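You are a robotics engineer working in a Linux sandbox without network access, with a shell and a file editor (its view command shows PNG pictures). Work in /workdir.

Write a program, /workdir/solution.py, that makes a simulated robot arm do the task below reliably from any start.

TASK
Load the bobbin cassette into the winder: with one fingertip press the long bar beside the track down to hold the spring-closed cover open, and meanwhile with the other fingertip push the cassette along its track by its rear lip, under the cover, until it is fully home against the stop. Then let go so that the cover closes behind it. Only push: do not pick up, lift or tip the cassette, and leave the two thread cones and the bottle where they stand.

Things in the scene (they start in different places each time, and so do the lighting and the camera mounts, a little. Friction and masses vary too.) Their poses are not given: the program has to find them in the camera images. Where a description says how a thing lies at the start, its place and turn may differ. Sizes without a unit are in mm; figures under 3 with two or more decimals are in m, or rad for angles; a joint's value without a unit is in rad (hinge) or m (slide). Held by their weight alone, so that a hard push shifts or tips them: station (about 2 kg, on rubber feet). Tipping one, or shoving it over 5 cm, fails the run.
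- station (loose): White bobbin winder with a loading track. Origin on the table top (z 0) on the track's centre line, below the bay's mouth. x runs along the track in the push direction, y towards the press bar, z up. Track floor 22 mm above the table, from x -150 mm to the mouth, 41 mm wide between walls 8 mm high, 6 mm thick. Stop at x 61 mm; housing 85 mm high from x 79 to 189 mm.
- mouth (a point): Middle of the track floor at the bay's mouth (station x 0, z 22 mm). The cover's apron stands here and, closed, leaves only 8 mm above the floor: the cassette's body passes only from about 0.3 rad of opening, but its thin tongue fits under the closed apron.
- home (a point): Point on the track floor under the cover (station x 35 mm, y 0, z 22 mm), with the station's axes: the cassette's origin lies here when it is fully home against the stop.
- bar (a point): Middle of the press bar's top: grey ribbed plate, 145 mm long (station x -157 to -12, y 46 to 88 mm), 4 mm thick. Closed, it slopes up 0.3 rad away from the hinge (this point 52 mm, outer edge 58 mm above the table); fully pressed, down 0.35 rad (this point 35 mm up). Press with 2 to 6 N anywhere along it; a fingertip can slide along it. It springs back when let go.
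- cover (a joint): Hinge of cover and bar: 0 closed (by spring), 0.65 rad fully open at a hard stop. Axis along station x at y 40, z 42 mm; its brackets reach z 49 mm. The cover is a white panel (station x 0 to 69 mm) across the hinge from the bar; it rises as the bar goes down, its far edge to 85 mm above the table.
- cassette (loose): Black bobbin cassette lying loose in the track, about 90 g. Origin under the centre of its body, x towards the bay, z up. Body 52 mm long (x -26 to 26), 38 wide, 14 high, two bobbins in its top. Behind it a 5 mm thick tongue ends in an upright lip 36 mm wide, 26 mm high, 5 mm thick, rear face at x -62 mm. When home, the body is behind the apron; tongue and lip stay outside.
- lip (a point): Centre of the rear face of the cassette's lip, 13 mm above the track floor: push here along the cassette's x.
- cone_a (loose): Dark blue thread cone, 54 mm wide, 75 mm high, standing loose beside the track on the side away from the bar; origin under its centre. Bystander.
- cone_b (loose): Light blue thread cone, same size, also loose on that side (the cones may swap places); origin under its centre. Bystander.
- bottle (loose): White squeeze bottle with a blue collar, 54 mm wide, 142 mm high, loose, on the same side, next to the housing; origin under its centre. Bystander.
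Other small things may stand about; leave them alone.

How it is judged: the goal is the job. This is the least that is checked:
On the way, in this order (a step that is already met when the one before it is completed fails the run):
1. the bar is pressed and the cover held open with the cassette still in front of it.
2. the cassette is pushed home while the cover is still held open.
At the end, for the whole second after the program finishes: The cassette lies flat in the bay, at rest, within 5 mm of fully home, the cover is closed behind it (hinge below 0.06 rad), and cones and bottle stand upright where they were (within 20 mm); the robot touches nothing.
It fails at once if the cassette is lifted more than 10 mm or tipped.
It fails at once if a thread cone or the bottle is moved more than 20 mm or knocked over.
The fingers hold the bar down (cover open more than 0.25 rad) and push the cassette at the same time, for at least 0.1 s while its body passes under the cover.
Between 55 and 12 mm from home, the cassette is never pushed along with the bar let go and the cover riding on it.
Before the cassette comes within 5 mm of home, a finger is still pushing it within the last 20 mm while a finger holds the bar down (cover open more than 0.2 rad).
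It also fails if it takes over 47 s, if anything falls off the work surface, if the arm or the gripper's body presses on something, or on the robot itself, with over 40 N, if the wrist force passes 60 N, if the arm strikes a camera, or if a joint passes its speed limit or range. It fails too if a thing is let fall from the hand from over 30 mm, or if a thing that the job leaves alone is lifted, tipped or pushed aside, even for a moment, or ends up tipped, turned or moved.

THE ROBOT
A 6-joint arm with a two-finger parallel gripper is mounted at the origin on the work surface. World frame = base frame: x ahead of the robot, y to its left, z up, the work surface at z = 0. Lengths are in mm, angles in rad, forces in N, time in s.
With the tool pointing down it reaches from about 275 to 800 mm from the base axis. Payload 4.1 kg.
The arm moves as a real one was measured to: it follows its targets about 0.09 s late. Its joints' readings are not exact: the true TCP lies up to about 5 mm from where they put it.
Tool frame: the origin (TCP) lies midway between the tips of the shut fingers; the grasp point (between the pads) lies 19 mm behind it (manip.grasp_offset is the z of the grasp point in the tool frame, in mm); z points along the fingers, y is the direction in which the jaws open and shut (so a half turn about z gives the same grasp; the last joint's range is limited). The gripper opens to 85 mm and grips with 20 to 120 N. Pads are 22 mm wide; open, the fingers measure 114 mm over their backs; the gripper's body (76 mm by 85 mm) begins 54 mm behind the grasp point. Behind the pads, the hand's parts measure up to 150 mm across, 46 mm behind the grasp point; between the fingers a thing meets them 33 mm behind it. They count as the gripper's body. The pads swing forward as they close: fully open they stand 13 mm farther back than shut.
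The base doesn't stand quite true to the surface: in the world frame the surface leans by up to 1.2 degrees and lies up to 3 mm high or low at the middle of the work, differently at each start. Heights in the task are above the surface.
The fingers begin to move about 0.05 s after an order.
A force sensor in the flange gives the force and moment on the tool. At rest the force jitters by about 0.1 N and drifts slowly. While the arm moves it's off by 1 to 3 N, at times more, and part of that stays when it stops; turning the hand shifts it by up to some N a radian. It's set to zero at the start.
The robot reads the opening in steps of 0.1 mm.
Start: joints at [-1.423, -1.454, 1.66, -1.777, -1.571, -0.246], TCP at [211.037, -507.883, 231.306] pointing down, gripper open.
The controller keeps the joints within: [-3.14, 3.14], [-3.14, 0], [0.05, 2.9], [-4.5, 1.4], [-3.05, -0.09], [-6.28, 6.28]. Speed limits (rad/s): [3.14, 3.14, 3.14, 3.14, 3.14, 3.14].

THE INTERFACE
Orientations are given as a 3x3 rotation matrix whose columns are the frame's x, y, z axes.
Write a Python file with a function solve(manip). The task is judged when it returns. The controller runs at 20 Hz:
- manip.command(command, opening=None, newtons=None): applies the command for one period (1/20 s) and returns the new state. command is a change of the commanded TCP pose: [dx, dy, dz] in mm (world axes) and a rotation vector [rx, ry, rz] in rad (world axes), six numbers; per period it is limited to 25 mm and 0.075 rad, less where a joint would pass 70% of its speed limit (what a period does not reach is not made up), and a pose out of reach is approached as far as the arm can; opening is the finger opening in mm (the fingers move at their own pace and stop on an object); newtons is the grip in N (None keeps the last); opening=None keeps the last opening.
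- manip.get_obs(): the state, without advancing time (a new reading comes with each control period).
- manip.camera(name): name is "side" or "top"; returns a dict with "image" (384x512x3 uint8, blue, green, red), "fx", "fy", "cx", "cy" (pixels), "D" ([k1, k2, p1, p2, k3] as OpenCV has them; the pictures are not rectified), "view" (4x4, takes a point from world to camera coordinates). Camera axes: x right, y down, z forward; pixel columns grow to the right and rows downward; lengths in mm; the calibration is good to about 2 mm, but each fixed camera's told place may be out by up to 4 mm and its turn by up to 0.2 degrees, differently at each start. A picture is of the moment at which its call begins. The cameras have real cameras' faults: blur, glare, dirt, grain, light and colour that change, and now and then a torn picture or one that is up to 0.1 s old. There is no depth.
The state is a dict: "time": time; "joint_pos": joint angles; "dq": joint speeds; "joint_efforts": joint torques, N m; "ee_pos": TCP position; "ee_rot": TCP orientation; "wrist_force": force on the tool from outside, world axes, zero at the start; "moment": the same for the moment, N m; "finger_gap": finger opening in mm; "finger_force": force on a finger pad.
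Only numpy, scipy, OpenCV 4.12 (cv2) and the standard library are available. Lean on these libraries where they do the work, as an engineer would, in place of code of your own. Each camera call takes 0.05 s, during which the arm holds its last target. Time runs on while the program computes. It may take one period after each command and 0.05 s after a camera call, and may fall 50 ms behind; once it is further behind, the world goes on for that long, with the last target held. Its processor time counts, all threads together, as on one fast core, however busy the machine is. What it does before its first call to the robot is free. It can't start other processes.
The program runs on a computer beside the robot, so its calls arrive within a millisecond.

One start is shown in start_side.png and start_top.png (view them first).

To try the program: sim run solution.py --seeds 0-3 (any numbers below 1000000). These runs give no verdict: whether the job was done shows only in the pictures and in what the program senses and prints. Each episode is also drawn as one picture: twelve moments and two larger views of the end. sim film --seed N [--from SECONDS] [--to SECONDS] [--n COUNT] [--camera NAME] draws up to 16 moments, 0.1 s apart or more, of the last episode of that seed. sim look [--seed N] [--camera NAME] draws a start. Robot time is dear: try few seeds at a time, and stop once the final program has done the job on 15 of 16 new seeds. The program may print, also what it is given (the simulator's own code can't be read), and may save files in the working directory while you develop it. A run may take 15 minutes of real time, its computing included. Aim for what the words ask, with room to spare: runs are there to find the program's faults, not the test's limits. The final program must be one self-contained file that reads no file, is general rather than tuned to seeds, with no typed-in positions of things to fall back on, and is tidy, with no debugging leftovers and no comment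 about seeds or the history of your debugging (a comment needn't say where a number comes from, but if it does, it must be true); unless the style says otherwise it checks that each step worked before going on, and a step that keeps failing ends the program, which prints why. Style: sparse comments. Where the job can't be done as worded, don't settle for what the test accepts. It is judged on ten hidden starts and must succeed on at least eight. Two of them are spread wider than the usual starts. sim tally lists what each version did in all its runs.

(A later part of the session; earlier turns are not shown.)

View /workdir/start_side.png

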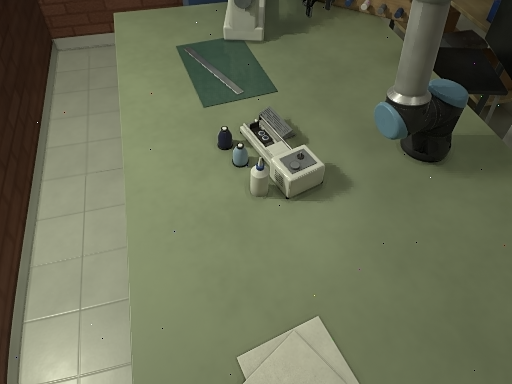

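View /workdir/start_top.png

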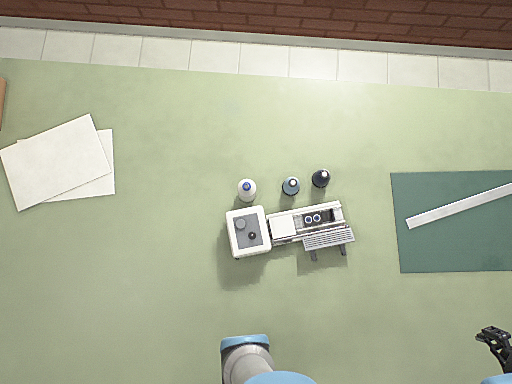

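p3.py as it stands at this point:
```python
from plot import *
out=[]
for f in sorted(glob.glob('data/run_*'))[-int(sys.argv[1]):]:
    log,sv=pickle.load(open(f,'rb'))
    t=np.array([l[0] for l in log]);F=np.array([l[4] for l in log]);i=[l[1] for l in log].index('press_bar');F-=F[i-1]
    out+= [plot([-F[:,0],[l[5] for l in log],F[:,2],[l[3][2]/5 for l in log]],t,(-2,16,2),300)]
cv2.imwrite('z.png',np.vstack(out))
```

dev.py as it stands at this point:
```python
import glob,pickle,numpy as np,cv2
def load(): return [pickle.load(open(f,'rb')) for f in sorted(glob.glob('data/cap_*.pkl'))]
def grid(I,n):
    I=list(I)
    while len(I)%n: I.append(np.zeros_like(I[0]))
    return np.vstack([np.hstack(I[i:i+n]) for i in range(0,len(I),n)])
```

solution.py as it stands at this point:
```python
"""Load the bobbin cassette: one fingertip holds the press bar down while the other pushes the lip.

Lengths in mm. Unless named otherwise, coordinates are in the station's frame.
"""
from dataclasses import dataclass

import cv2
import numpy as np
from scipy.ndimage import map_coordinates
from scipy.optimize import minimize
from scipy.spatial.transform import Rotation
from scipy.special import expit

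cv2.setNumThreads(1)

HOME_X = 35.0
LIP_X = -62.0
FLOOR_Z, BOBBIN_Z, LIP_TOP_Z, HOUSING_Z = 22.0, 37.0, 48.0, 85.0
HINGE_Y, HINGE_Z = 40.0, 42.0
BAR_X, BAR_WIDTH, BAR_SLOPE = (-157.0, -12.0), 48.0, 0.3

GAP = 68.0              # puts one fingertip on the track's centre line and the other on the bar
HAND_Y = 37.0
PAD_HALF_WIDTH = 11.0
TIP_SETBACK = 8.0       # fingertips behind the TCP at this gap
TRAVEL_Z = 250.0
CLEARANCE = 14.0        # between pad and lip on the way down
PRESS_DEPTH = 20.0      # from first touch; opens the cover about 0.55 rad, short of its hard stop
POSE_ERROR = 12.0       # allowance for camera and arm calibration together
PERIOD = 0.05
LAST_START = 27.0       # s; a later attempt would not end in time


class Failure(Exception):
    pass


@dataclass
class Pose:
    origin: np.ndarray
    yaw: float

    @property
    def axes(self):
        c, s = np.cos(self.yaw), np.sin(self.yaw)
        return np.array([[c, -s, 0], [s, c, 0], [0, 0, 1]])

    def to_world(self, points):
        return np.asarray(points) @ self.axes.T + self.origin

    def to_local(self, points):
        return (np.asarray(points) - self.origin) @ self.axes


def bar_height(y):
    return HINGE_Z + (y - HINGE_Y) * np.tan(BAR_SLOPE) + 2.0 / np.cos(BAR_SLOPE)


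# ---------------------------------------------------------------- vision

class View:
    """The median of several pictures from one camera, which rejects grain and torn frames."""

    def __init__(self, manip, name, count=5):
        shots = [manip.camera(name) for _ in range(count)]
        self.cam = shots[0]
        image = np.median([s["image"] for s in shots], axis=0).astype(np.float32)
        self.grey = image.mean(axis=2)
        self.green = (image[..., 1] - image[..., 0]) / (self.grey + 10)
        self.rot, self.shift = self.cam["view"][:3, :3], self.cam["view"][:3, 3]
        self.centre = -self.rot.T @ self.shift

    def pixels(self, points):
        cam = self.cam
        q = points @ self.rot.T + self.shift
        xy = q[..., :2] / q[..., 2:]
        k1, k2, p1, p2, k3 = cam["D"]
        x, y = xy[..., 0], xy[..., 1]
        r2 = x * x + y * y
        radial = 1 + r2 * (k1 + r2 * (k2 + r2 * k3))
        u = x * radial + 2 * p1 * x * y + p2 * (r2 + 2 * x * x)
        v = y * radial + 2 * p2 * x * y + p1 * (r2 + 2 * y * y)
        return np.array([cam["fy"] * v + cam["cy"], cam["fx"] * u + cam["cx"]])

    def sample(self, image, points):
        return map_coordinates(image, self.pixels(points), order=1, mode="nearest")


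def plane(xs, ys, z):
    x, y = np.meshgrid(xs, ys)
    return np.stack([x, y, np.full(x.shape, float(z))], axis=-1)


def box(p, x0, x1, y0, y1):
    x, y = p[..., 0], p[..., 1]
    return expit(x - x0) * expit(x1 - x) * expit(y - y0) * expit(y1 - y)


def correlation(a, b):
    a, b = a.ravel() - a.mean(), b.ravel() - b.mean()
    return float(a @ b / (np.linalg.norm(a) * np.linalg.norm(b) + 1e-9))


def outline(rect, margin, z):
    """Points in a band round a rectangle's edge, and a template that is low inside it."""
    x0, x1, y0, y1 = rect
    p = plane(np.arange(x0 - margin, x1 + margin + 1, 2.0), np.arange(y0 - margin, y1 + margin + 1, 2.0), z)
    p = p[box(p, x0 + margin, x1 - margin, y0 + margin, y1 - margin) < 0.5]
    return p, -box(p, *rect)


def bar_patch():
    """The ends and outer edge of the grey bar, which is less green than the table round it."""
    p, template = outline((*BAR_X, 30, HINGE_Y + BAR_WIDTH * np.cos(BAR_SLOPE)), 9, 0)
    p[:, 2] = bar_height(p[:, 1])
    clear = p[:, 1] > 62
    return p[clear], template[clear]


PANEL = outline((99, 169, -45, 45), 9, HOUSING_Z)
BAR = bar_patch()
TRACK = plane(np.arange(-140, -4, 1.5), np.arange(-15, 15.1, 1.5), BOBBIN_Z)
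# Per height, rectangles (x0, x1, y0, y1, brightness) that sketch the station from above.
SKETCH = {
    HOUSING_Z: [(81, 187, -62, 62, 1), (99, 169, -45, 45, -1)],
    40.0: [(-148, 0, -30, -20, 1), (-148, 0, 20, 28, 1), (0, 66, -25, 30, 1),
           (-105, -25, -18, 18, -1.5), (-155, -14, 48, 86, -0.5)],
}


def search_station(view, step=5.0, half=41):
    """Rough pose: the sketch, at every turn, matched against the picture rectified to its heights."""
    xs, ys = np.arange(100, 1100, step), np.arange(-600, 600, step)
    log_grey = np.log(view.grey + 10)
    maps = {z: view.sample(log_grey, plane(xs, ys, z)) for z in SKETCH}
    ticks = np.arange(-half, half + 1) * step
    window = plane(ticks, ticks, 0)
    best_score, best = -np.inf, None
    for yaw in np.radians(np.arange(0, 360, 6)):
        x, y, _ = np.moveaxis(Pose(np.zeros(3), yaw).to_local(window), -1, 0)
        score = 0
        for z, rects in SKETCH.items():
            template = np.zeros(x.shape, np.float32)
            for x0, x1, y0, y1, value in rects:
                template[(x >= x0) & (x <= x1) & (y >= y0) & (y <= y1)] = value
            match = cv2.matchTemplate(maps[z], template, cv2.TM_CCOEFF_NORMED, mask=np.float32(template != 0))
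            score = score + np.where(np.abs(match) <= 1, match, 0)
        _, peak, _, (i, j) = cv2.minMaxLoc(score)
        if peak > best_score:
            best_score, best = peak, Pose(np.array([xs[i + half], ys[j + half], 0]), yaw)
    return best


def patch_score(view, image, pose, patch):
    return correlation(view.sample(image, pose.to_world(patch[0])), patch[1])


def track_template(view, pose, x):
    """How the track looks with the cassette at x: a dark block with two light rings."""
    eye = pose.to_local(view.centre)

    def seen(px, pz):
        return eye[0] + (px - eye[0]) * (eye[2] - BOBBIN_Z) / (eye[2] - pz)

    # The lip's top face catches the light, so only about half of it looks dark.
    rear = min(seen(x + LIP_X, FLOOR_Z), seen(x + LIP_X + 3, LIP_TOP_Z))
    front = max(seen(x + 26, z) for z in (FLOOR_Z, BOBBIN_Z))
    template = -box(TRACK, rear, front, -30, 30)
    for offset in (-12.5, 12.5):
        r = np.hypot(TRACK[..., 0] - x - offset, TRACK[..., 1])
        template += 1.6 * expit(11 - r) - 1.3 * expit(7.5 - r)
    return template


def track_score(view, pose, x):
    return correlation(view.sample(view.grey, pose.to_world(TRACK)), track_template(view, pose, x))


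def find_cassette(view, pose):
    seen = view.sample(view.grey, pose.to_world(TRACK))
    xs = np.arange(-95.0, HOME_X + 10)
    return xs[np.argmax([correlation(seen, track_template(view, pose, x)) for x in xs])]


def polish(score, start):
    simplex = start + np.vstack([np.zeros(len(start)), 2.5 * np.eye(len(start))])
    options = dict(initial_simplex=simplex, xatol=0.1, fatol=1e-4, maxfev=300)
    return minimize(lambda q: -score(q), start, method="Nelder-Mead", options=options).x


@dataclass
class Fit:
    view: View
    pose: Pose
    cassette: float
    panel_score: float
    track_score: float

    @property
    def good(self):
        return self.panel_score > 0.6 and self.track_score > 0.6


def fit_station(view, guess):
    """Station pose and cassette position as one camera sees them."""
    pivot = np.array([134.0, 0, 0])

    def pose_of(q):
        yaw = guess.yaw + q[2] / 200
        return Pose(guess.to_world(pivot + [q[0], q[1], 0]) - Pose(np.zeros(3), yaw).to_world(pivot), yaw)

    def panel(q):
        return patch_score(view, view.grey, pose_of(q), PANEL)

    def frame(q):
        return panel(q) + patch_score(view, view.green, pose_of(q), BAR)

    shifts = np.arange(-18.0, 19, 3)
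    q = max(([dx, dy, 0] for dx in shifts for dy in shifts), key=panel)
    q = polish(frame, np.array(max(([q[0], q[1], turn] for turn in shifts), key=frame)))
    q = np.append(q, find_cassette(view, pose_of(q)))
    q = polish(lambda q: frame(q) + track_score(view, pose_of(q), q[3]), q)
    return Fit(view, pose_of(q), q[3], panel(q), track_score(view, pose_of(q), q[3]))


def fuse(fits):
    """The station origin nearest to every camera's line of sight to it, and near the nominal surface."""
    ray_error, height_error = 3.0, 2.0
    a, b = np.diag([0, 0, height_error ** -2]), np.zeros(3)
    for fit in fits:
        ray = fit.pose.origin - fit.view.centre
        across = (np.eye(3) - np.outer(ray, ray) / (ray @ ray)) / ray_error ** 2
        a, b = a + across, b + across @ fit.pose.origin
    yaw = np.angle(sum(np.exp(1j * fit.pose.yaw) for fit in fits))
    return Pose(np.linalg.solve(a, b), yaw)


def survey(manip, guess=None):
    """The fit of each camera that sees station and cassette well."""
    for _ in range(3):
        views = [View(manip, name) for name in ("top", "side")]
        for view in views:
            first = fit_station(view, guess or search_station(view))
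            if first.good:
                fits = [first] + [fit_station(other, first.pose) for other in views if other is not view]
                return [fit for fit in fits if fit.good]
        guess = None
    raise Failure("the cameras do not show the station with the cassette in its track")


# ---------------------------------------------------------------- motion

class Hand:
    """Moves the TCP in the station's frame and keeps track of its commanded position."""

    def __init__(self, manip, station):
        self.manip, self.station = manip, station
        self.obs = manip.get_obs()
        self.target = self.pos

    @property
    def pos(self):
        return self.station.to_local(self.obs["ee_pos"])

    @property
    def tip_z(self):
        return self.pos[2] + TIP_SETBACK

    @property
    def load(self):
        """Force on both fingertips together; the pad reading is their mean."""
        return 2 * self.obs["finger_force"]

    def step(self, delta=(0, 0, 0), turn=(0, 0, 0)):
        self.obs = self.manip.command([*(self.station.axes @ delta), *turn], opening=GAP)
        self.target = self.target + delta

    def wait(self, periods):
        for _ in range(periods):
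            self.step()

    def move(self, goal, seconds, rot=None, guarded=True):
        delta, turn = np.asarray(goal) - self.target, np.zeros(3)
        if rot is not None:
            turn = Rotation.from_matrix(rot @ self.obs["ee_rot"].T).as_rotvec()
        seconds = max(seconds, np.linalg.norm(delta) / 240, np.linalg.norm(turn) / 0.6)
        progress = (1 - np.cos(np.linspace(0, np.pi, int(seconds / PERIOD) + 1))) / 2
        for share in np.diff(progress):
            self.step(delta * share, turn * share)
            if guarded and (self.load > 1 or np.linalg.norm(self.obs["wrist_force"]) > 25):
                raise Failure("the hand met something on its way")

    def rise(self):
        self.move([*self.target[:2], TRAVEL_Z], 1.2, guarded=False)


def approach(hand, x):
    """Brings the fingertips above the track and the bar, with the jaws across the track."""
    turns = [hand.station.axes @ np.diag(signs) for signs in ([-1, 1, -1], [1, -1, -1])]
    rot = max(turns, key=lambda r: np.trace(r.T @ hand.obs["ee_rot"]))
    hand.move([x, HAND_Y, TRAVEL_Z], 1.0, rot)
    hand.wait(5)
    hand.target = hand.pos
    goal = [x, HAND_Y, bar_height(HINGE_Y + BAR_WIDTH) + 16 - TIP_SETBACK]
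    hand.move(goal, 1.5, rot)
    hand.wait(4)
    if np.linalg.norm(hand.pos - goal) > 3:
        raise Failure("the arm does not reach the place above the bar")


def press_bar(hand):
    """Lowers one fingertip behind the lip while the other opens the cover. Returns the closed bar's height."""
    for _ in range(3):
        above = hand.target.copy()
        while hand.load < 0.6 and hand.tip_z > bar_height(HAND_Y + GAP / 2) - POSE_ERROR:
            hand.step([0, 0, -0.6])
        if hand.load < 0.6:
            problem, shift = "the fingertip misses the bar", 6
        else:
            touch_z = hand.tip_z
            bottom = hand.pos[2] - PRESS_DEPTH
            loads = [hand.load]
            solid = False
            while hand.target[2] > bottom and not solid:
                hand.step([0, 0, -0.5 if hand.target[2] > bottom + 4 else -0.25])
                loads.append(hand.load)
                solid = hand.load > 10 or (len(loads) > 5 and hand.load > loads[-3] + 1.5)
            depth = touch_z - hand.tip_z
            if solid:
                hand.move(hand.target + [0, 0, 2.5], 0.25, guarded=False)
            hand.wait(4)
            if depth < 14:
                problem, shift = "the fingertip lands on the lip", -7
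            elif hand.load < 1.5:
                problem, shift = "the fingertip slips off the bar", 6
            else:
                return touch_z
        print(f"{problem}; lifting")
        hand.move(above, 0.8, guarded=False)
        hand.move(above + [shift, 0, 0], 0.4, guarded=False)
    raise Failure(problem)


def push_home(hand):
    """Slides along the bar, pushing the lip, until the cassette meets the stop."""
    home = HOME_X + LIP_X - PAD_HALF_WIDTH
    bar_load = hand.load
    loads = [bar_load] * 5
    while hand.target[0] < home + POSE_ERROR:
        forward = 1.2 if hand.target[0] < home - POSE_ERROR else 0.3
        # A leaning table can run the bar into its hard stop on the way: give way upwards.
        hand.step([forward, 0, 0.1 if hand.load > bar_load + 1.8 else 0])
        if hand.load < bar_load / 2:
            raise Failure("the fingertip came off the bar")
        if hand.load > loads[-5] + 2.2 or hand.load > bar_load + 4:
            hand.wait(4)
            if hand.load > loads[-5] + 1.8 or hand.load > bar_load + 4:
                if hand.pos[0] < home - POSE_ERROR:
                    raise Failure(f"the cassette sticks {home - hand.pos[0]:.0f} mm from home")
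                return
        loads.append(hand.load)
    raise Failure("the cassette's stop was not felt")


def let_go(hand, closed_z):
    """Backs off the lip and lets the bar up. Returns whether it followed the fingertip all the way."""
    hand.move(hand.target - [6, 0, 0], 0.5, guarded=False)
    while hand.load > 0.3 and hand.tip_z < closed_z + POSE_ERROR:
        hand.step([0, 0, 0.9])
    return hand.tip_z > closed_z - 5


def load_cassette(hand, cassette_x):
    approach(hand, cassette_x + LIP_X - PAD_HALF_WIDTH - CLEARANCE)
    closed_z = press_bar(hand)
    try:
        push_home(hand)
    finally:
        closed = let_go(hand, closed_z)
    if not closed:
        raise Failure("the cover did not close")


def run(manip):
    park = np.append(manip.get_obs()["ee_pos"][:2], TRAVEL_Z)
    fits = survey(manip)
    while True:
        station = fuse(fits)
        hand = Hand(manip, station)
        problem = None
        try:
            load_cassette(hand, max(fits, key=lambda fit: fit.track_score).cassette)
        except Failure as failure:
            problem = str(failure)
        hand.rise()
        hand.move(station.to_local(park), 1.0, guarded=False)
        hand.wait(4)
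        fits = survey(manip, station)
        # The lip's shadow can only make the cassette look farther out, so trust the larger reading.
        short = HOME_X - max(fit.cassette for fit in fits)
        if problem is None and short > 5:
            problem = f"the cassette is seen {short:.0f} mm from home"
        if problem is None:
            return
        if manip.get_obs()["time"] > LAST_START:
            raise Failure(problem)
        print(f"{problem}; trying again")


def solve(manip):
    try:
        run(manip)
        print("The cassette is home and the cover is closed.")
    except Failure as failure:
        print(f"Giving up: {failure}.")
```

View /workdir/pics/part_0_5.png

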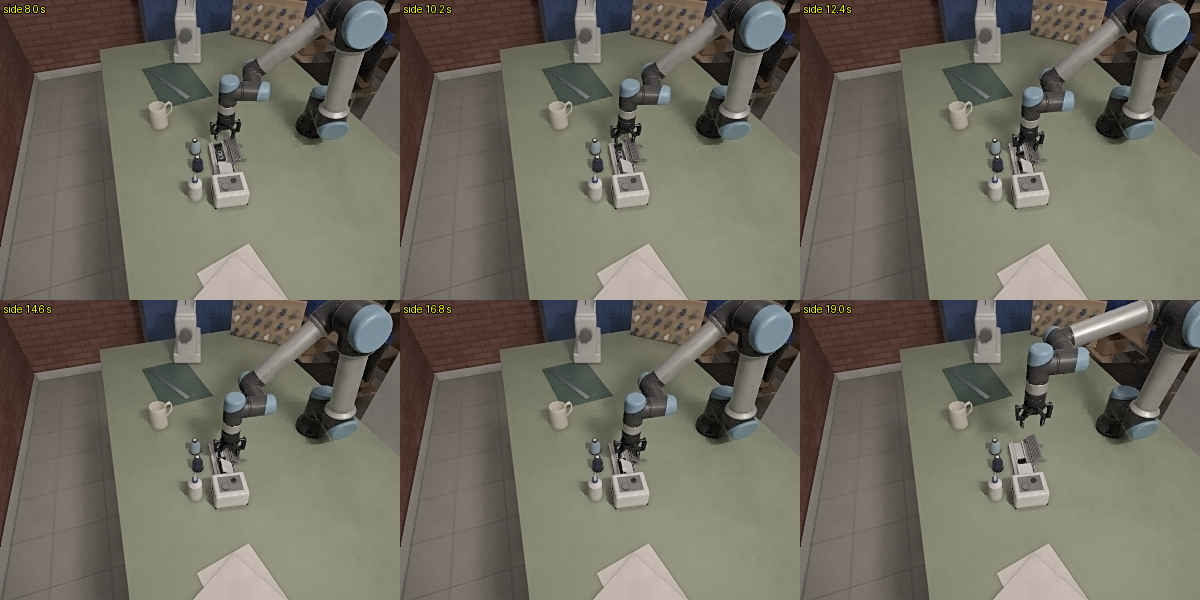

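```bash
cd /workdir; python3 - <<'E'
s=open('solution.py').read()
def R(a,b):
    global s
    assert a in s,a
    s=s.replace(a,b)
R("GAP = 68.0 ","GAP = 69.0 ");R("HAND_Y = 37.0","HAND_Y = 38.0")
R("LAST_START = 27.0","LAST_START = 25.0")
R("POSE_ERROR = 12.0 ","GIVE = 3.0              # how much farther the hand reads than it is while it pushes\nPOSE_ERROR = 12.0 ")
R("GIVE = 3.0              # how much farther the hand reads than it is while it pushes","STOP_OFFSET = 3.0       # the stop is felt about this much beyond its nominal place")
R("home = HOME_X + LIP_X - PAD_HALF_WIDTH\n","home = HOME_X + LIP_X - PAD_HALF_WIDTH + STOP_OFFSET\n")
R("    park = np.append(manip.get_obs()[\"ee_pos\"][:2], TRAVEL_Z)\n","    start = manip.get_obs()[\"ee_pos\"]\n")
R("        hand.move(station.to_local(park), 1.0, guarded=False)\n","        out_of_view = 0.65 * station.to_local(start)[:2]\n        hand.move([*out_of_view, TRAVEL_Z], 1.0, guarded=False)\n")
R("/ 240,","/ 280,")
R("bar_height(HAND_Y + GAP / 2) - POSE_ERROR","bar_height(HINGE_Y + GAP / 2) - POSE_ERROR - 3")
R("bar_height(HINGE_Y + GAP / 2) - POSE_ERROR - 3","bar_height(HAND_Y + GAP / 2) - 15")
R('''    def move(self''','''    def move(self''')
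open('solution.py','w').write(s)
E
inj(){ cat solution.py wrap.py > inj.py; cat >> inj.py <<E
_fuse=fuse
def fuse(f):
    p=_fuse(f);return Pose(p.to_world([$1,$2,0]),p.yaw)
E
echo "== inject $1 $2"; sim run inj.py --seeds $3 | grep -v fit; }
inj -8 9 6; inj 0 -9 7; inj 22 0 8; python3 p3.py 3
```

View /workdir/z.png

```text
== inject -8 9
seed 6: ran (21.81 s, 0.76 s of it while the program computed)
  peaks (forces smoothed over 0.04 s; joint_speed as a share of its limit): {'wrist_N': 9.64, 'joint_speed': 0.43}
  printed:
    The cassette is home and the cover is closed.
      touch tipz 63.4 depth 20.0 peak 3.3 bar 3.3 | stop err 11.5 rise 0.1 peak 9.1 | release dz 1.1
seed 6 drawn, picture: /workdir/pics/film_19_6.png
1 run
== inject 0 -9
seed 7: ran (21.22 s, 0.68 s of it while the program computed)
  peaks (forces smoothed over 0.04 s; joint_speed as a share of its limit): {'wrist_N': 13.65, 'joint_speed': 0.48}
  printed:
    The cassette is home and the cover is closed.
      touch tipz 51.4 depth 15.4 peak 11.1 bar 6.6 | stop err 5.7 rise 0.1 peak 11.1 | release dz 2.1
seed 7 drawn, picture: /workdir/pics/film_20_7.png
1 run
== inject 22 0
seed 8: ran (34.8 s, 0.95 s of it while the program computed)
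  peaks (forces smoothed over 0.04 s; joint_speed as a share of its limit): {'wrist_N': 10.1, 'joint_speed': 0.34}
  printed:
    the fingertip lands on the lip; lifting
    the cassette sticks 16 mm from home; trying again
    Giving up: the cassette sticks 16 mm from home.
      touch tipz 59.8 depth 20.4 peak 7.5 bar 4.3 | stop err -12.9 rise -0.6 peak 10.8 | release dz -0.4
seed 8 drawn, picture: /workdir/pics/film_21_8.png
1 run
```

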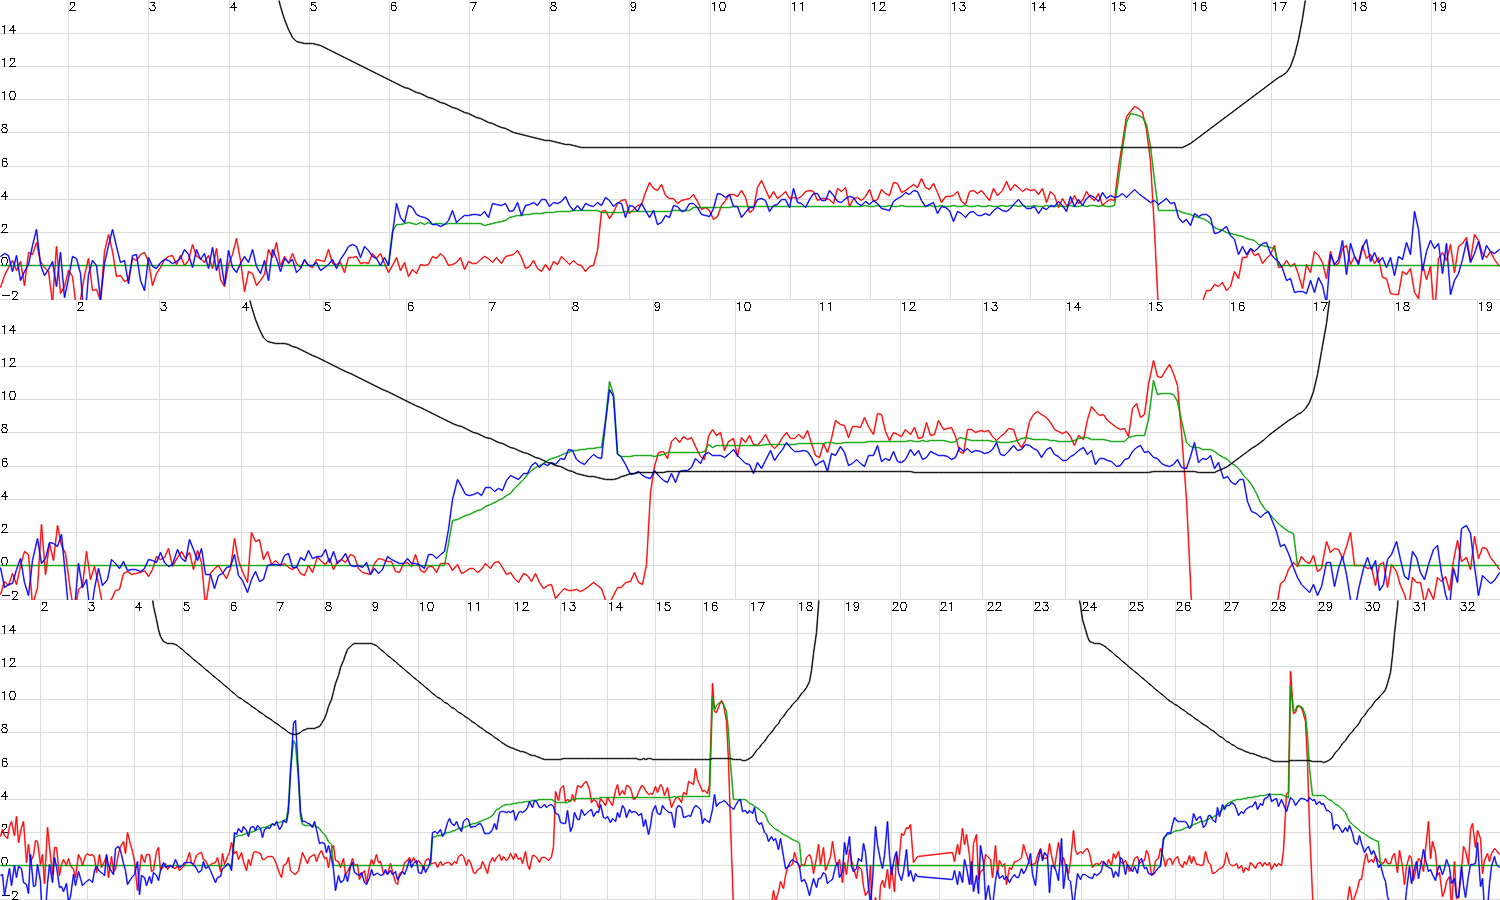

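```bash
cd /workdir; python3 - <<'E'
s=open('solution.py').read()
def R(a,b):
    global s
    assert a in s,a
    s=s.replace(a,b)
R("GAP = 69.0 ","GAP = 71.0 ");R("HAND_Y = 38.0","HAND_Y = 39.5           # well out on the bar, where the pad's drag stays too small to shift the station")
R("TIP_SETBACK = 8.0 ","TIP_SETBACK = 8.0 ")
R("PRESS_DEPTH = 20.0      # from first touch; opens the cover about 0.55 rad","PRESS_DEPTH = 21.0      # from first touch; opens the cover about 0.5 rad")
R("CLEARANCE = 14.0","CLEARANCE = 11.0")
a=s.index("def press_bar");b=s.index("def push_home")
s=s[:a]+'''def touch_bar(hand):
    while hand.load < TOUCH and hand.tip_z > bar_height(HAND_Y + GAP / 2) - POSE_ERROR - 3:
        hand.step([0, 0, -0.6])
    return hand.load >= TOUCH


def press_down(hand):
    """Goes down by the press depth, backing off from anything solid. Returns the depth reached."""
    top = hand.pos[2]
    bottom = top - PRESS_DEPTH
    loads = [hand.load]
    solid = False
    while hand.target[2] > bottom and not solid:
        hand.step([0, 0, -0.5 if hand.target[2] > bottom + 4 else -0.25])
        loads.append(hand.load)
        solid = hand.load > 10 or (len(loads) > 5 and hand.load > loads[-3] + 1.5)
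    depth = top - hand.pos[2]
    if solid:
        hand.move(hand.target + [0, 0, 2.5], 0.25, guarded=False)
    hand.wait(4)
    return depth


def open_cover(hand):
    """Lowers one fingertip behind the lip while the other presses the bar. Returns the closed bar's height."""
    for _ in range(3):
        above = hand.target.copy()
        touched = touch_bar(hand)
        closed_z = hand.tip_z
        if not touched:
            problem, shift = "the fingertip misses the bar", 6
        elif press_down(hand) < 14:
            problem, shift = "the fingertip lands on the lip", -7
        elif hand.load < 1.5:
            problem, shift = "the fingertip slips off the bar", 6
        else:
            print(f"Bar held {closed_z - hand.tip_z:.0f} mm down with {hand.load:.1f} N.")
            return closed_z
        print(f"Lifting: {problem}.")
        hand.move(above, 0.8, guarded=False)
        hand.move(above + [shift, 0, 0], 0.4, guarded=False)
    raise Failure(problem)


'''+s[b:]
R("press_bar(hand)","open_cover(hand)")
R("PERIOD = 0.05","TOUCH = 0.6             # N\nPERIOD = 0.05")
R('''mm from home")
                return
''','''mm from home")
                print(f"Stop felt {hand.pos[0] - home:+.1f} mm from where it was expected.")
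                return
''')
R("hand.load > 0.3 and","hand.load > TOUCH / 2 and")
R('''print(f"{problem}; trying again")''','''print(f"Trying again: {problem}.")''')
R('''        if problem is None:
            return
''','''        if problem is None:
            shift = np.linalg.norm((fuse(fits).origin - station.origin)[:2])
            print(f"Cassette seen {short:+.1f} mm from home; the station moved {shift:.1f} mm.")
            return
''')
R('''        if hand.load > loads[-5] + 2.2''','''        # The stop shows as a sudden rise in load that stays when the hand pauses.
        if hand.load > loads[-5] + 2.2''')
open('solution.py','w').write(s)
E
sed -n 1,40p solution.py; sed -n '/^# -* motion/,$p' solution.py; sim run solution.py --seeds 100-103
```

```text
"""Load the bobbin cassette: one fingertip holds the press bar down while the other pushes the lip.

Lengths in mm. Unless named otherwise, coordinates are in the station's frame.
"""
from dataclasses import dataclass

import cv2
import numpy as np
from scipy.ndimage import map_coordinates
from scipy.optimize import minimize
from scipy.spatial.transform import Rotation
from scipy.special import expit

cv2.setNumThreads(1)

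HOME_X = 35.0
LIP_X = -62.0
FLOOR_Z, BOBBIN_Z, LIP_TOP_Z, HOUSING_Z = 22.0, 37.0, 48.0, 85.0
HINGE_Y, HINGE_Z = 40.0, 42.0
BAR_X, BAR_WIDTH, BAR_SLOPE = (-157.0, -12.0), 48.0, 0.3

GAP = 71.0              # puts one fingertip on the track's centre line and the other on the bar
HAND_Y = 39.5           # well out on the bar, where the pad's drag stays too small to shift the station
PAD_HALF_WIDTH = 11.0
TIP_SETBACK = 8.0       # fingertips behind the TCP at this gap
TRAVEL_Z = 250.0
CLEARANCE = 11.0        # between pad and lip on the way down
PRESS_DEPTH = 21.0      # from first touch; opens the cover about 0.5 rad, short of its hard stop
STOP_OFFSET = 3.0       # the stop is felt about this much beyond its nominal place
POSE_ERROR = 12.0       # allowance for camera and arm calibration together
TOUCH = 0.6             # N
PERIOD = 0.05
LAST_START = 25.0       # s; a later attempt would not end in time


class Failure(Exception):
    pass


@dataclass
# ---------------------------------------------------------------- motion

class Hand:
    """Moves the TCP in the station's frame and keeps track of its commanded position."""

    def __init__(self, manip, station):
        self.manip, self.station = manip, station
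        self.obs = manip.get_obs()
        self.target = self.pos

    @property
    def pos(self):
        return self.station.to_local(self.obs["ee_pos"])

    @property
    def tip_z(self):
        return self.pos[2] + TIP_SETBACK

    @property
    def load(self):
        """Force on both fingertips together; the pad reading is their mean."""
        return 2 * self.obs["finger_force"]

    def step(self, delta=(0, 0, 0), turn=(0, 0, 0)):
        self.obs = self.manip.command([*(self.station.axes @ delta), *turn], opening=GAP)
        self.target = self.target + delta

    def wait(self, periods):
        for _ in range(periods):
            self.step()

    def move(self, goal, seconds, rot=None, guarded=True):
        delta, turn = np.asarray(goal) - self.target, np.zeros(3)
        if rot is not None:
            turn = Rotation.from_matrix(rot @ self.obs["ee_rot"].T).as_rotvec()
        seconds = max(seconds, np.linalg.norm(delta) / 280, np.linalg.norm(turn) / 0.6)
        progress = (1 - np.cos(np.linspace(0, np.pi, int(seconds / PERIOD) + 1))) / 2
        for share in np.diff(progress):
            self.step(delta * share, turn * share)
            if guarded and (self.load > 1 or np.linalg.norm(self.obs["wrist_force"]) > 25):
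                raise Failure("the hand met something on its way")

    def rise(self):
        self.move([*self.target[:2], TRAVEL_Z], 1.2, guarded=False)


def approach(hand, x):
    """Brings the fingertips above the track and the bar, with the jaws across the track."""
    turns = [hand.station.axes @ np.diag(signs) for signs in ([-1, 1, -1], [1, -1, -1])]
    rot = max(turns, key=lambda r: np.trace(r.T @ hand.obs["ee_rot"]))
    hand.move([x, HAND_Y, TRAVEL_Z], 1.0, rot)
    hand.wait(5)
    hand.target = hand.pos
    goal = [x, HAND_Y, bar_height(HINGE_Y + BAR_WIDTH) + 16 - TIP_SETBACK]
    hand.move(goal, 1.5, rot)
    hand.wait(4)
    if np.linalg.norm(hand.pos - goal) > 3:
        raise Failure("the arm does not reach the place above the bar")


def touch_bar(hand):
    while hand.load < TOUCH and hand.tip_z > bar_height(HAND_Y + GAP / 2) - POSE_ERROR - 3:
        hand.step([0, 0, -0.6])
    return hand.load >= TOUCH


def press_down(hand):
    """Goes down by the press depth, backing off from anything solid. Returns the depth reached."""
    top = hand.pos[2]
    bottom = top - PRESS_DEPTH
    loads = [hand.load]
    solid = False
    while hand.target[2] > bottom and not solid:
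        hand.step([0, 0, -0.5 if hand.target[2] > bottom + 4 else -0.25])
        loads.append(hand.load)
        solid = hand.load > 10 or (len(loads) > 5 and hand.load > loads[-3] + 1.5)
    depth = top - hand.pos[2]
    if solid:
        hand.move(hand.target + [0, 0, 2.5], 0.25, guarded=False)
    hand.wait(4)
    return depth


def open_cover(hand):
    """Lowers one fingertip behind the lip while the other presses the bar. Returns the closed bar's height."""
    for _ in range(3):
        above = hand.target.copy()
        touched = touch_bar(hand)
        closed_z = hand.tip_z
        if not touched:
            problem, shift = "the fingertip misses the bar", 6
        elif press_down(hand) < 14:
            problem, shift = "the fingertip lands on the lip", -7
        elif hand.load < 1.5:
            problem, shift = "the fingertip slips off the bar", 6
        else:
            print(f"Bar held {closed_z - hand.tip_z:.0f} mm down with {hand.load:.1f} N.")
            return closed_z
        print(f"Lifting: {problem}.")
        hand.move(above, 0.8, guarded=False)
        hand.move(above + [shift, 0, 0], 0.4, guarded=False)
    raise Failure(problem)


def push_home(hand):
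    """Slides along the bar, pushing the lip, until the cassette meets the stop."""
    home = HOME_X + LIP_X - PAD_HALF_WIDTH + STOP_OFFSET
    bar_load = hand.load
    loads = [bar_load] * 5
    while hand.target[0] < home + POSE_ERROR:
        forward = 1.2 if hand.target[0] < home - POSE_ERROR else 0.3
        # A leaning table can run the bar into its hard stop on the way: give way upwards.
        hand.step([forward, 0, 0.1 if hand.load > bar_load + 1.8 else 0])
        if hand.load < bar_load / 2:
            raise Failure("the fingertip came off the bar")
        # The stop shows as a sudden rise in load that stays when the hand pauses.
        if hand.load > loads[-5] + 2.2 or hand.load > bar_load + 4:
            hand.wait(4)
            if hand.load > loads[-5] + 1.8 or hand.load > bar_load + 4:
                if hand.pos[0] < home - POSE_ERROR:
                    raise Failure(f"the cassette sticks {home - hand.pos[0]:.0f} mm from home")
                print(f"Stop felt {hand.pos[0] - home:+.1f} mm from where it was expected.")
                return
        loads.append(hand.load)
    raise Failure("the cassette's stop was not felt")


def let_go(hand, closed_z):
    """Backs off the lip and lets the bar up. Returns whether it followed the fingertip all the way."""
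    hand.move(hand.target - [6, 0, 0], 0.5, guarded=False)
    while hand.load > TOUCH / 2 and hand.tip_z < closed_z + POSE_ERROR:
        hand.step([0, 0, 0.9])
    return hand.tip_z > closed_z - 5


def load_cassette(hand, cassette_x):
    approach(hand, cassette_x + LIP_X - PAD_HALF_WIDTH - CLEARANCE)
    closed_z = open_cover(hand)
    try:
        push_home(hand)
    finally:
        closed = let_go(hand, closed_z)
    if not closed:
        raise Failure("the cover did not close")


def run(manip):
    start = manip.get_obs()["ee_pos"]
    fits = survey(manip)
    while True:
        station = fuse(fits)
        hand = Hand(manip, station)
        problem = None
        try:
            load_cassette(hand, max(fits, key=lambda fit: fit.track_score).cassette)
        except Failure as failure:
            problem = str(failure)
        hand.rise()
        out_of_view = 0.65 * station.to_local(start)[:2]
        hand.move([*out_of_view, TRAVEL_Z], 1.0, guarded=False)
        hand.wait(4)
        fits = survey(manip, station)
        # The lip's shadow can only make the cassette look farther out, so trust the larger reading.
        short = HOME_X - max(fit.cassette for fit in fits)
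        if problem is None and short > 5:
            problem = f"the cassette is seen {short:.0f} mm from home"
        if problem is None:
            shift = np.linalg.norm((fuse(fits).origin - station.origin)[:2])
            print(f"Cassette seen {short:+.1f} mm from home; the station moved {shift:.1f} mm.")
            return
        if manip.get_obs()["time"] > LAST_START:
            raise Failure(problem)
        print(f"Trying again: {problem}.")


def solve(manip):
    try:
        run(manip)
        print("The cassette is home and the cover is closed.")
    except Failure as failure:
        print(f"Giving up: {failure}.")
seed 100: ran (21.71 s, 0.81 s of it while the program computed)
  peaks (forces smoothed over 0.04 s; joint_speed as a share of its limit): {'wrist_N': 12.2, 'joint_speed': 0.5}
  printed:
    Bar held 21 mm down with 4.8 N.
    Stop felt +3.0 mm from where it was expected.
    Cassette seen +1.3 mm from home; the station moved 0.5 mm.
    The cassette is home and the cover is closed.
seed 101: ran (21.82 s, 0.72 s of it while the program computed)
  peaks (forces smoothed over 0.04 s; joint_speed as a share of its limit): {'wrist_N': 9.32, 'joint_speed': 0.38}
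  printed:
    Bar held 21 mm down with 4.5 N.
    Stop felt +0.8 mm from where it was expected.
    Cassette seen +1.1 mm from home; the station moved 0.5 mm.
    The cassette is home and the cover is closed.
seed 102: ran (21.52 s, 0.77 s of it while the program computed)
  peaks (forces smoothed over 0.04 s; joint_speed as a share of its limit): {'wrist_N': 13.05, 'joint_speed': 0.44}
  printed:
    Bar held 21 mm down with 5.1 N.
    Stop felt +0.0 mm from where it was expected.
    Cassette seen -0.4 mm from home; the station moved 0.1 mm.
    The cassette is home and the cover is closed.
seed 103: ran (19.99 s, 0.74 s of it while the program computed)
  peaks (forces smoothed over 0.04 s; joint_speed as a share of its limit): {'wrist_N': 10.57, 'joint_speed': 0.3}
  printed:
    Bar held 21 mm down with 4.4 N.
    Stop felt -3.4 mm from where it was expected.
    Cassette seen -1.2 mm from home; the station moved 0.3 mm.
    The cassette is home and the cover is closed.
seed 100 drawn, picture: /workdir/pics/film_25_100.png
seed 101 drawn, picture: /workdir/pics/film_25_101.png
seed 102 drawn, picture: /workdir/pics/film_25_102.png
seed 103 drawn, picture: /workdir/pics/film_25_103.png
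4 run
```

```bash
cd /workdir; sim run solution.py --seeds 104-109 | grep -v drawn; sim run solution.py --seeds 110-115 | grep -v drawn; python3 -c "
from dev import *
I=[]
for s in range(100,116):
    im=cv2.imread(sorted(glob.glob('pics/film_*_%d.png'%s))[-1])
    a=cv2.resize(im[50:175,70:210],(260,232),interpolation=cv2.INTER_CUBIC);b=cv2.resize(im[675+100:675+350,740:1020],(260,232),interpolation=cv2.INTER_CUBIC);c=im[675+80:675+312,150:410]
    x=np.hstack([a,b,c]);cv2.putText(x,str(s),(5,15),0,.5,(0,255,255));I.append(x)
cv2.imwrite('z.png',grid(I[:8],2));cv2.imwrite('z2.png',grid(I[8:],2))"
```

View /workdir/z.png

View /workdir/z2.png

```text
seed 104: ran (21.34 s, 0.69 s of it while the program computed)
  peaks (forces smoothed over 0.04 s; joint_speed as a share of its limit): {'wrist_N': 12.34, 'joint_speed': 0.5}
  printed:
    Bar held 21 mm down with 3.8 N.
    Stop felt -1.4 mm from where it was expected.
    Cassette seen +0.1 mm from home; the station moved 0.4 mm.
    The cassette is home and the cover is closed.
seed 105: ran (20.9 s, 0.7 s of it while the program computed)
  peaks (forces smoothed over 0.04 s; joint_speed as a share of its limit): {'wrist_N': 11.6, 'joint_speed': 0.39}
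  printed:
    Bar held 21 mm down with 4.6 N.
    Stop felt -1.8 mm from where it was expected.
    Cassette seen +1.2 mm from home; the station moved 0.3 mm.
    The cassette is home and the cover is closed.
seed 106: ran (21.02 s, 0.82 s of it while the program computed)
  peaks (forces smoothed over 0.04 s; joint_speed as a share of its limit): {'wrist_N': 10.5, 'joint_speed': 0.42}
  printed:
    Bar held 21 mm down with 4.1 N.
    Stop felt +3.6 mm from where it was expected.
    Cassette seen -2.8 mm from home; the station moved 0.5 mm.
    The cassette is home and the cover is closed.
seed 107: ran (21.71 s, 0.71 s of it while the program computed)
  peaks (forces smoothed over 0.04 s; joint_speed as a share of its limit): {'wrist_N': 10.6, 'joint_speed': 0.35}
  printed:
    Bar held 21 mm down with 4.2 N.
    Stop felt +4.0 mm from where it was expected.
    Cassette seen +0.7 mm from home; the station moved 0.5 mm.
    The cassette is home and the cover is closed.
seed 108: ran (22.33 s, 0.68 s of it while the program computed)
  peaks (forces smoothed over 0.04 s; joint_speed as a share of its limit): {'wrist_N': 10.37, 'joint_speed': 0.41}
  printed:
    Bar held 21 mm down with 4.6 N.
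    Stop felt +2.4 mm from where it was expected.
    Cassette seen +0.1 mm from home; the station moved 0.7 mm.
    The cassette is home and the cover is closed.
seed 109: ran (21.83 s, 0.73 s of it while the program computed)
  peaks (forces smoothed over 0.04 s; joint_speed as a share of its limit): {'wrist_N': 12.0, 'joint_speed': 0.41}
  printed:
    Bar held 21 mm down with 4.7 N.
    Stop felt +1.3 mm from where it was expected.
    Cassette seen -0.8 mm from home; the station moved 0.1 mm.
    The cassette is home and the cover is closed.
6 run
seed 110: ran (22.71 s, 0.71 s of it while the program computed)
  peaks (forces smoothed over 0.04 s; joint_speed as a share of its limit): {'wrist_N': 9.92, 'joint_speed': 0.36}
  printed:
    Bar held 21 mm down with 3.7 N.
    Stop felt +5.5 mm from where it was expected.
    Cassette seen +1.4 mm from home; the station moved 0.3 mm.
    The cassette is home and the cover is closed.
seed 111: ran (21.77 s, 1.07 s of it while the program computed)
  peaks (forces smoothed over 0.04 s; joint_speed as a share of its limit): {'wrist_N': 12.25, 'joint_speed': 0.36}
  printed:
    Bar held 21 mm down with 4.7 N.
    Stop felt +3.7 mm from where it was expected.
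    Cassette seen -0.4 mm from home; the station moved 0.7 mm.
    The cassette is home and the cover is closed.
seed 112: ran (21.47 s, 0.92 s of it while the program computed)
  peaks (forces smoothed over 0.04 s; joint_speed as a share of its limit): {'wrist_N': 10.25, 'joint_speed': 0.5}
  printed:
    Bar held 21 mm down with 4.2 N.
    Stop felt -2.5 mm from where it was expected.
    Cassette seen +1.3 mm from home; the station moved 0.5 mm.
    The cassette is home and the cover is closed.
seed 113: ran (21.42 s, 0.67 s of it while the program computed)
  peaks (forces smoothed over 0.04 s; joint_speed as a share of its limit): {'wrist_N': 11.11, 'joint_speed': 0.35}
  printed:
    Bar held 21 mm down with 4.7 N.
    Stop felt +3.9 mm from where it was expected.
    Cassette seen -1.5 mm from home; the station moved 1.2 mm.
    The cassette is home and the cover is closed.
seed 114: ran (20.52 s, 0.62 s of it while the program computed)
  peaks (forces smoothed over 0.04 s; joint_speed as a share of its limit): {'wrist_N': 9.8, 'joint_speed': 0.35}
  printed:
    Bar held 21 mm down with 3.6 N.
    Stop felt +3.5 mm from where it was expected.
    Cassette seen +0.3 mm from home; the station moved 0.7 mm.
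    The cassette is home and the cover is closed.
seed 115: ran (22.66 s, 0.76 s of it while the program computed)
  peaks (forces smoothed over 0.04 s; joint_speed as a share of its limit): {'wrist_N': 10.03, 'joint_speed': 0.33}
  printed:
    Bar held 21 mm down with 4.2 N.
    Stop felt +3.4 mm from where it was expected.
    Cassette seen +0.7 mm from home; the station moved 0.4 mm.
    The cassette is home and the cover is closed.
6 run
```

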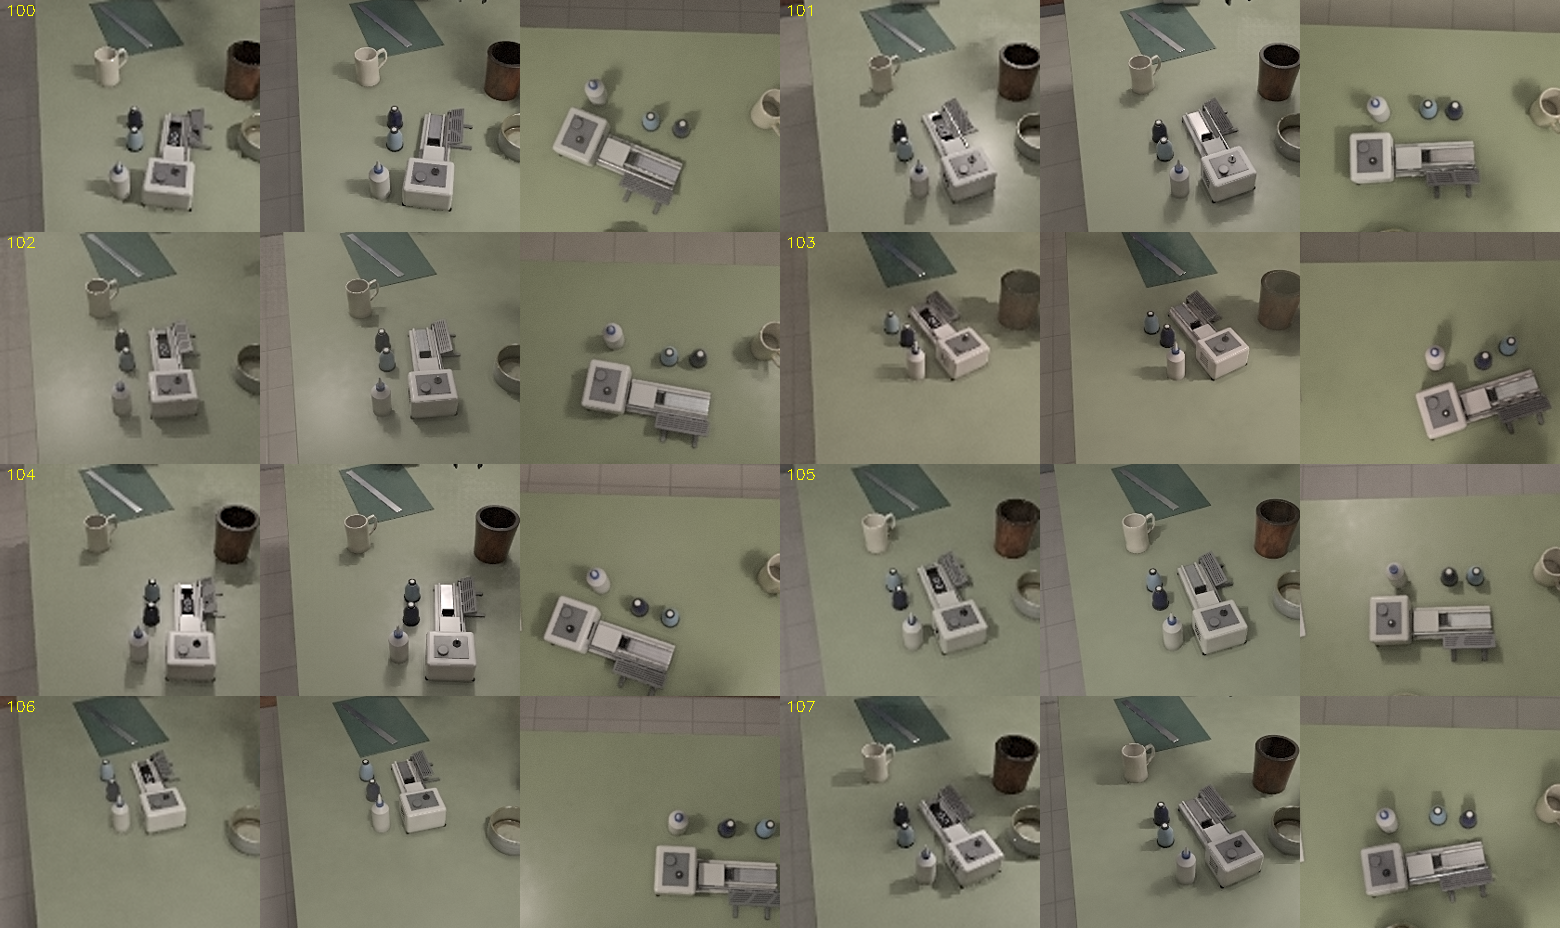

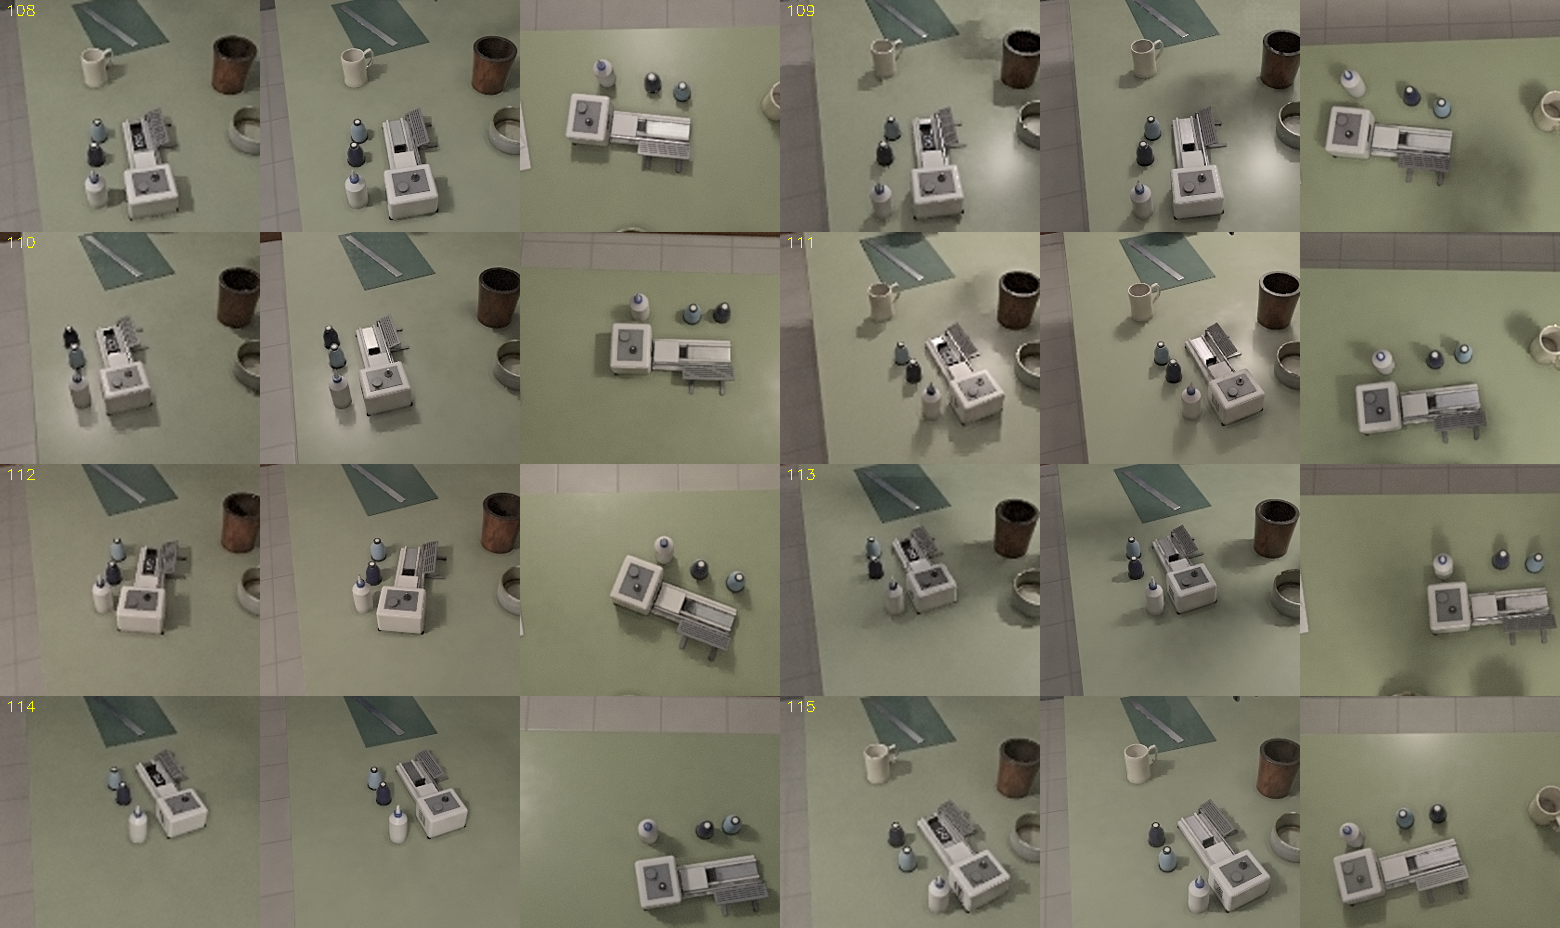

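```bash
cd /workdir; sim tally | cut -c1-200 | tail -30; mkdir -p dev && mv capture.py dev.py v?.py p?.py plot.py part_*.py exp.py dbg.py inj.py wrap.py tv.py *.pkl z*.png data dev/; ls; grep -nE "seed|open\(|pickle" solution.py
```

```text
version 1, capture.py: 12 runs, on seeds 0-11; peak wrist force 0 N, highest fall 0 mm, largest shift of a thing to be left alone 0 mm
version 2, exp.py: 2 runs, on seeds 0-1; peak wrist force 14 N, highest fall 0 mm, largest shift of a thing to be left alone 0 mm
version 3, dbg.py: 4 runs, on seeds 2-5; peak wrist force 14 N, highest fall 0 mm, largest shift of a thing to be left alone 0 mm
version 4, inj.py: 1 runs, on seeds 6; peak wrist force 10 N, highest fall 0 mm, largest shift of a thing to be left alone 0 mm
version 5, inj.py: 1 runs, on seeds 7; peak wrist force 14 N, highest fall 0 mm, largest shift of a thing to be left alone 0 mm
version 6, inj.py: 1 runs, on seeds 8; peak wrist force 10 N, highest fall 0 mm, largest shift of a thing to be left alone 0 mm
version 7, solution.py as it stands: 16 runs, on seeds 100-115; peak wrist force 13 N, highest fall 0 mm, largest shift of a thing to be left alone 0 mm
dev
pics
solution.py
start_side.png
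start_top.png
```

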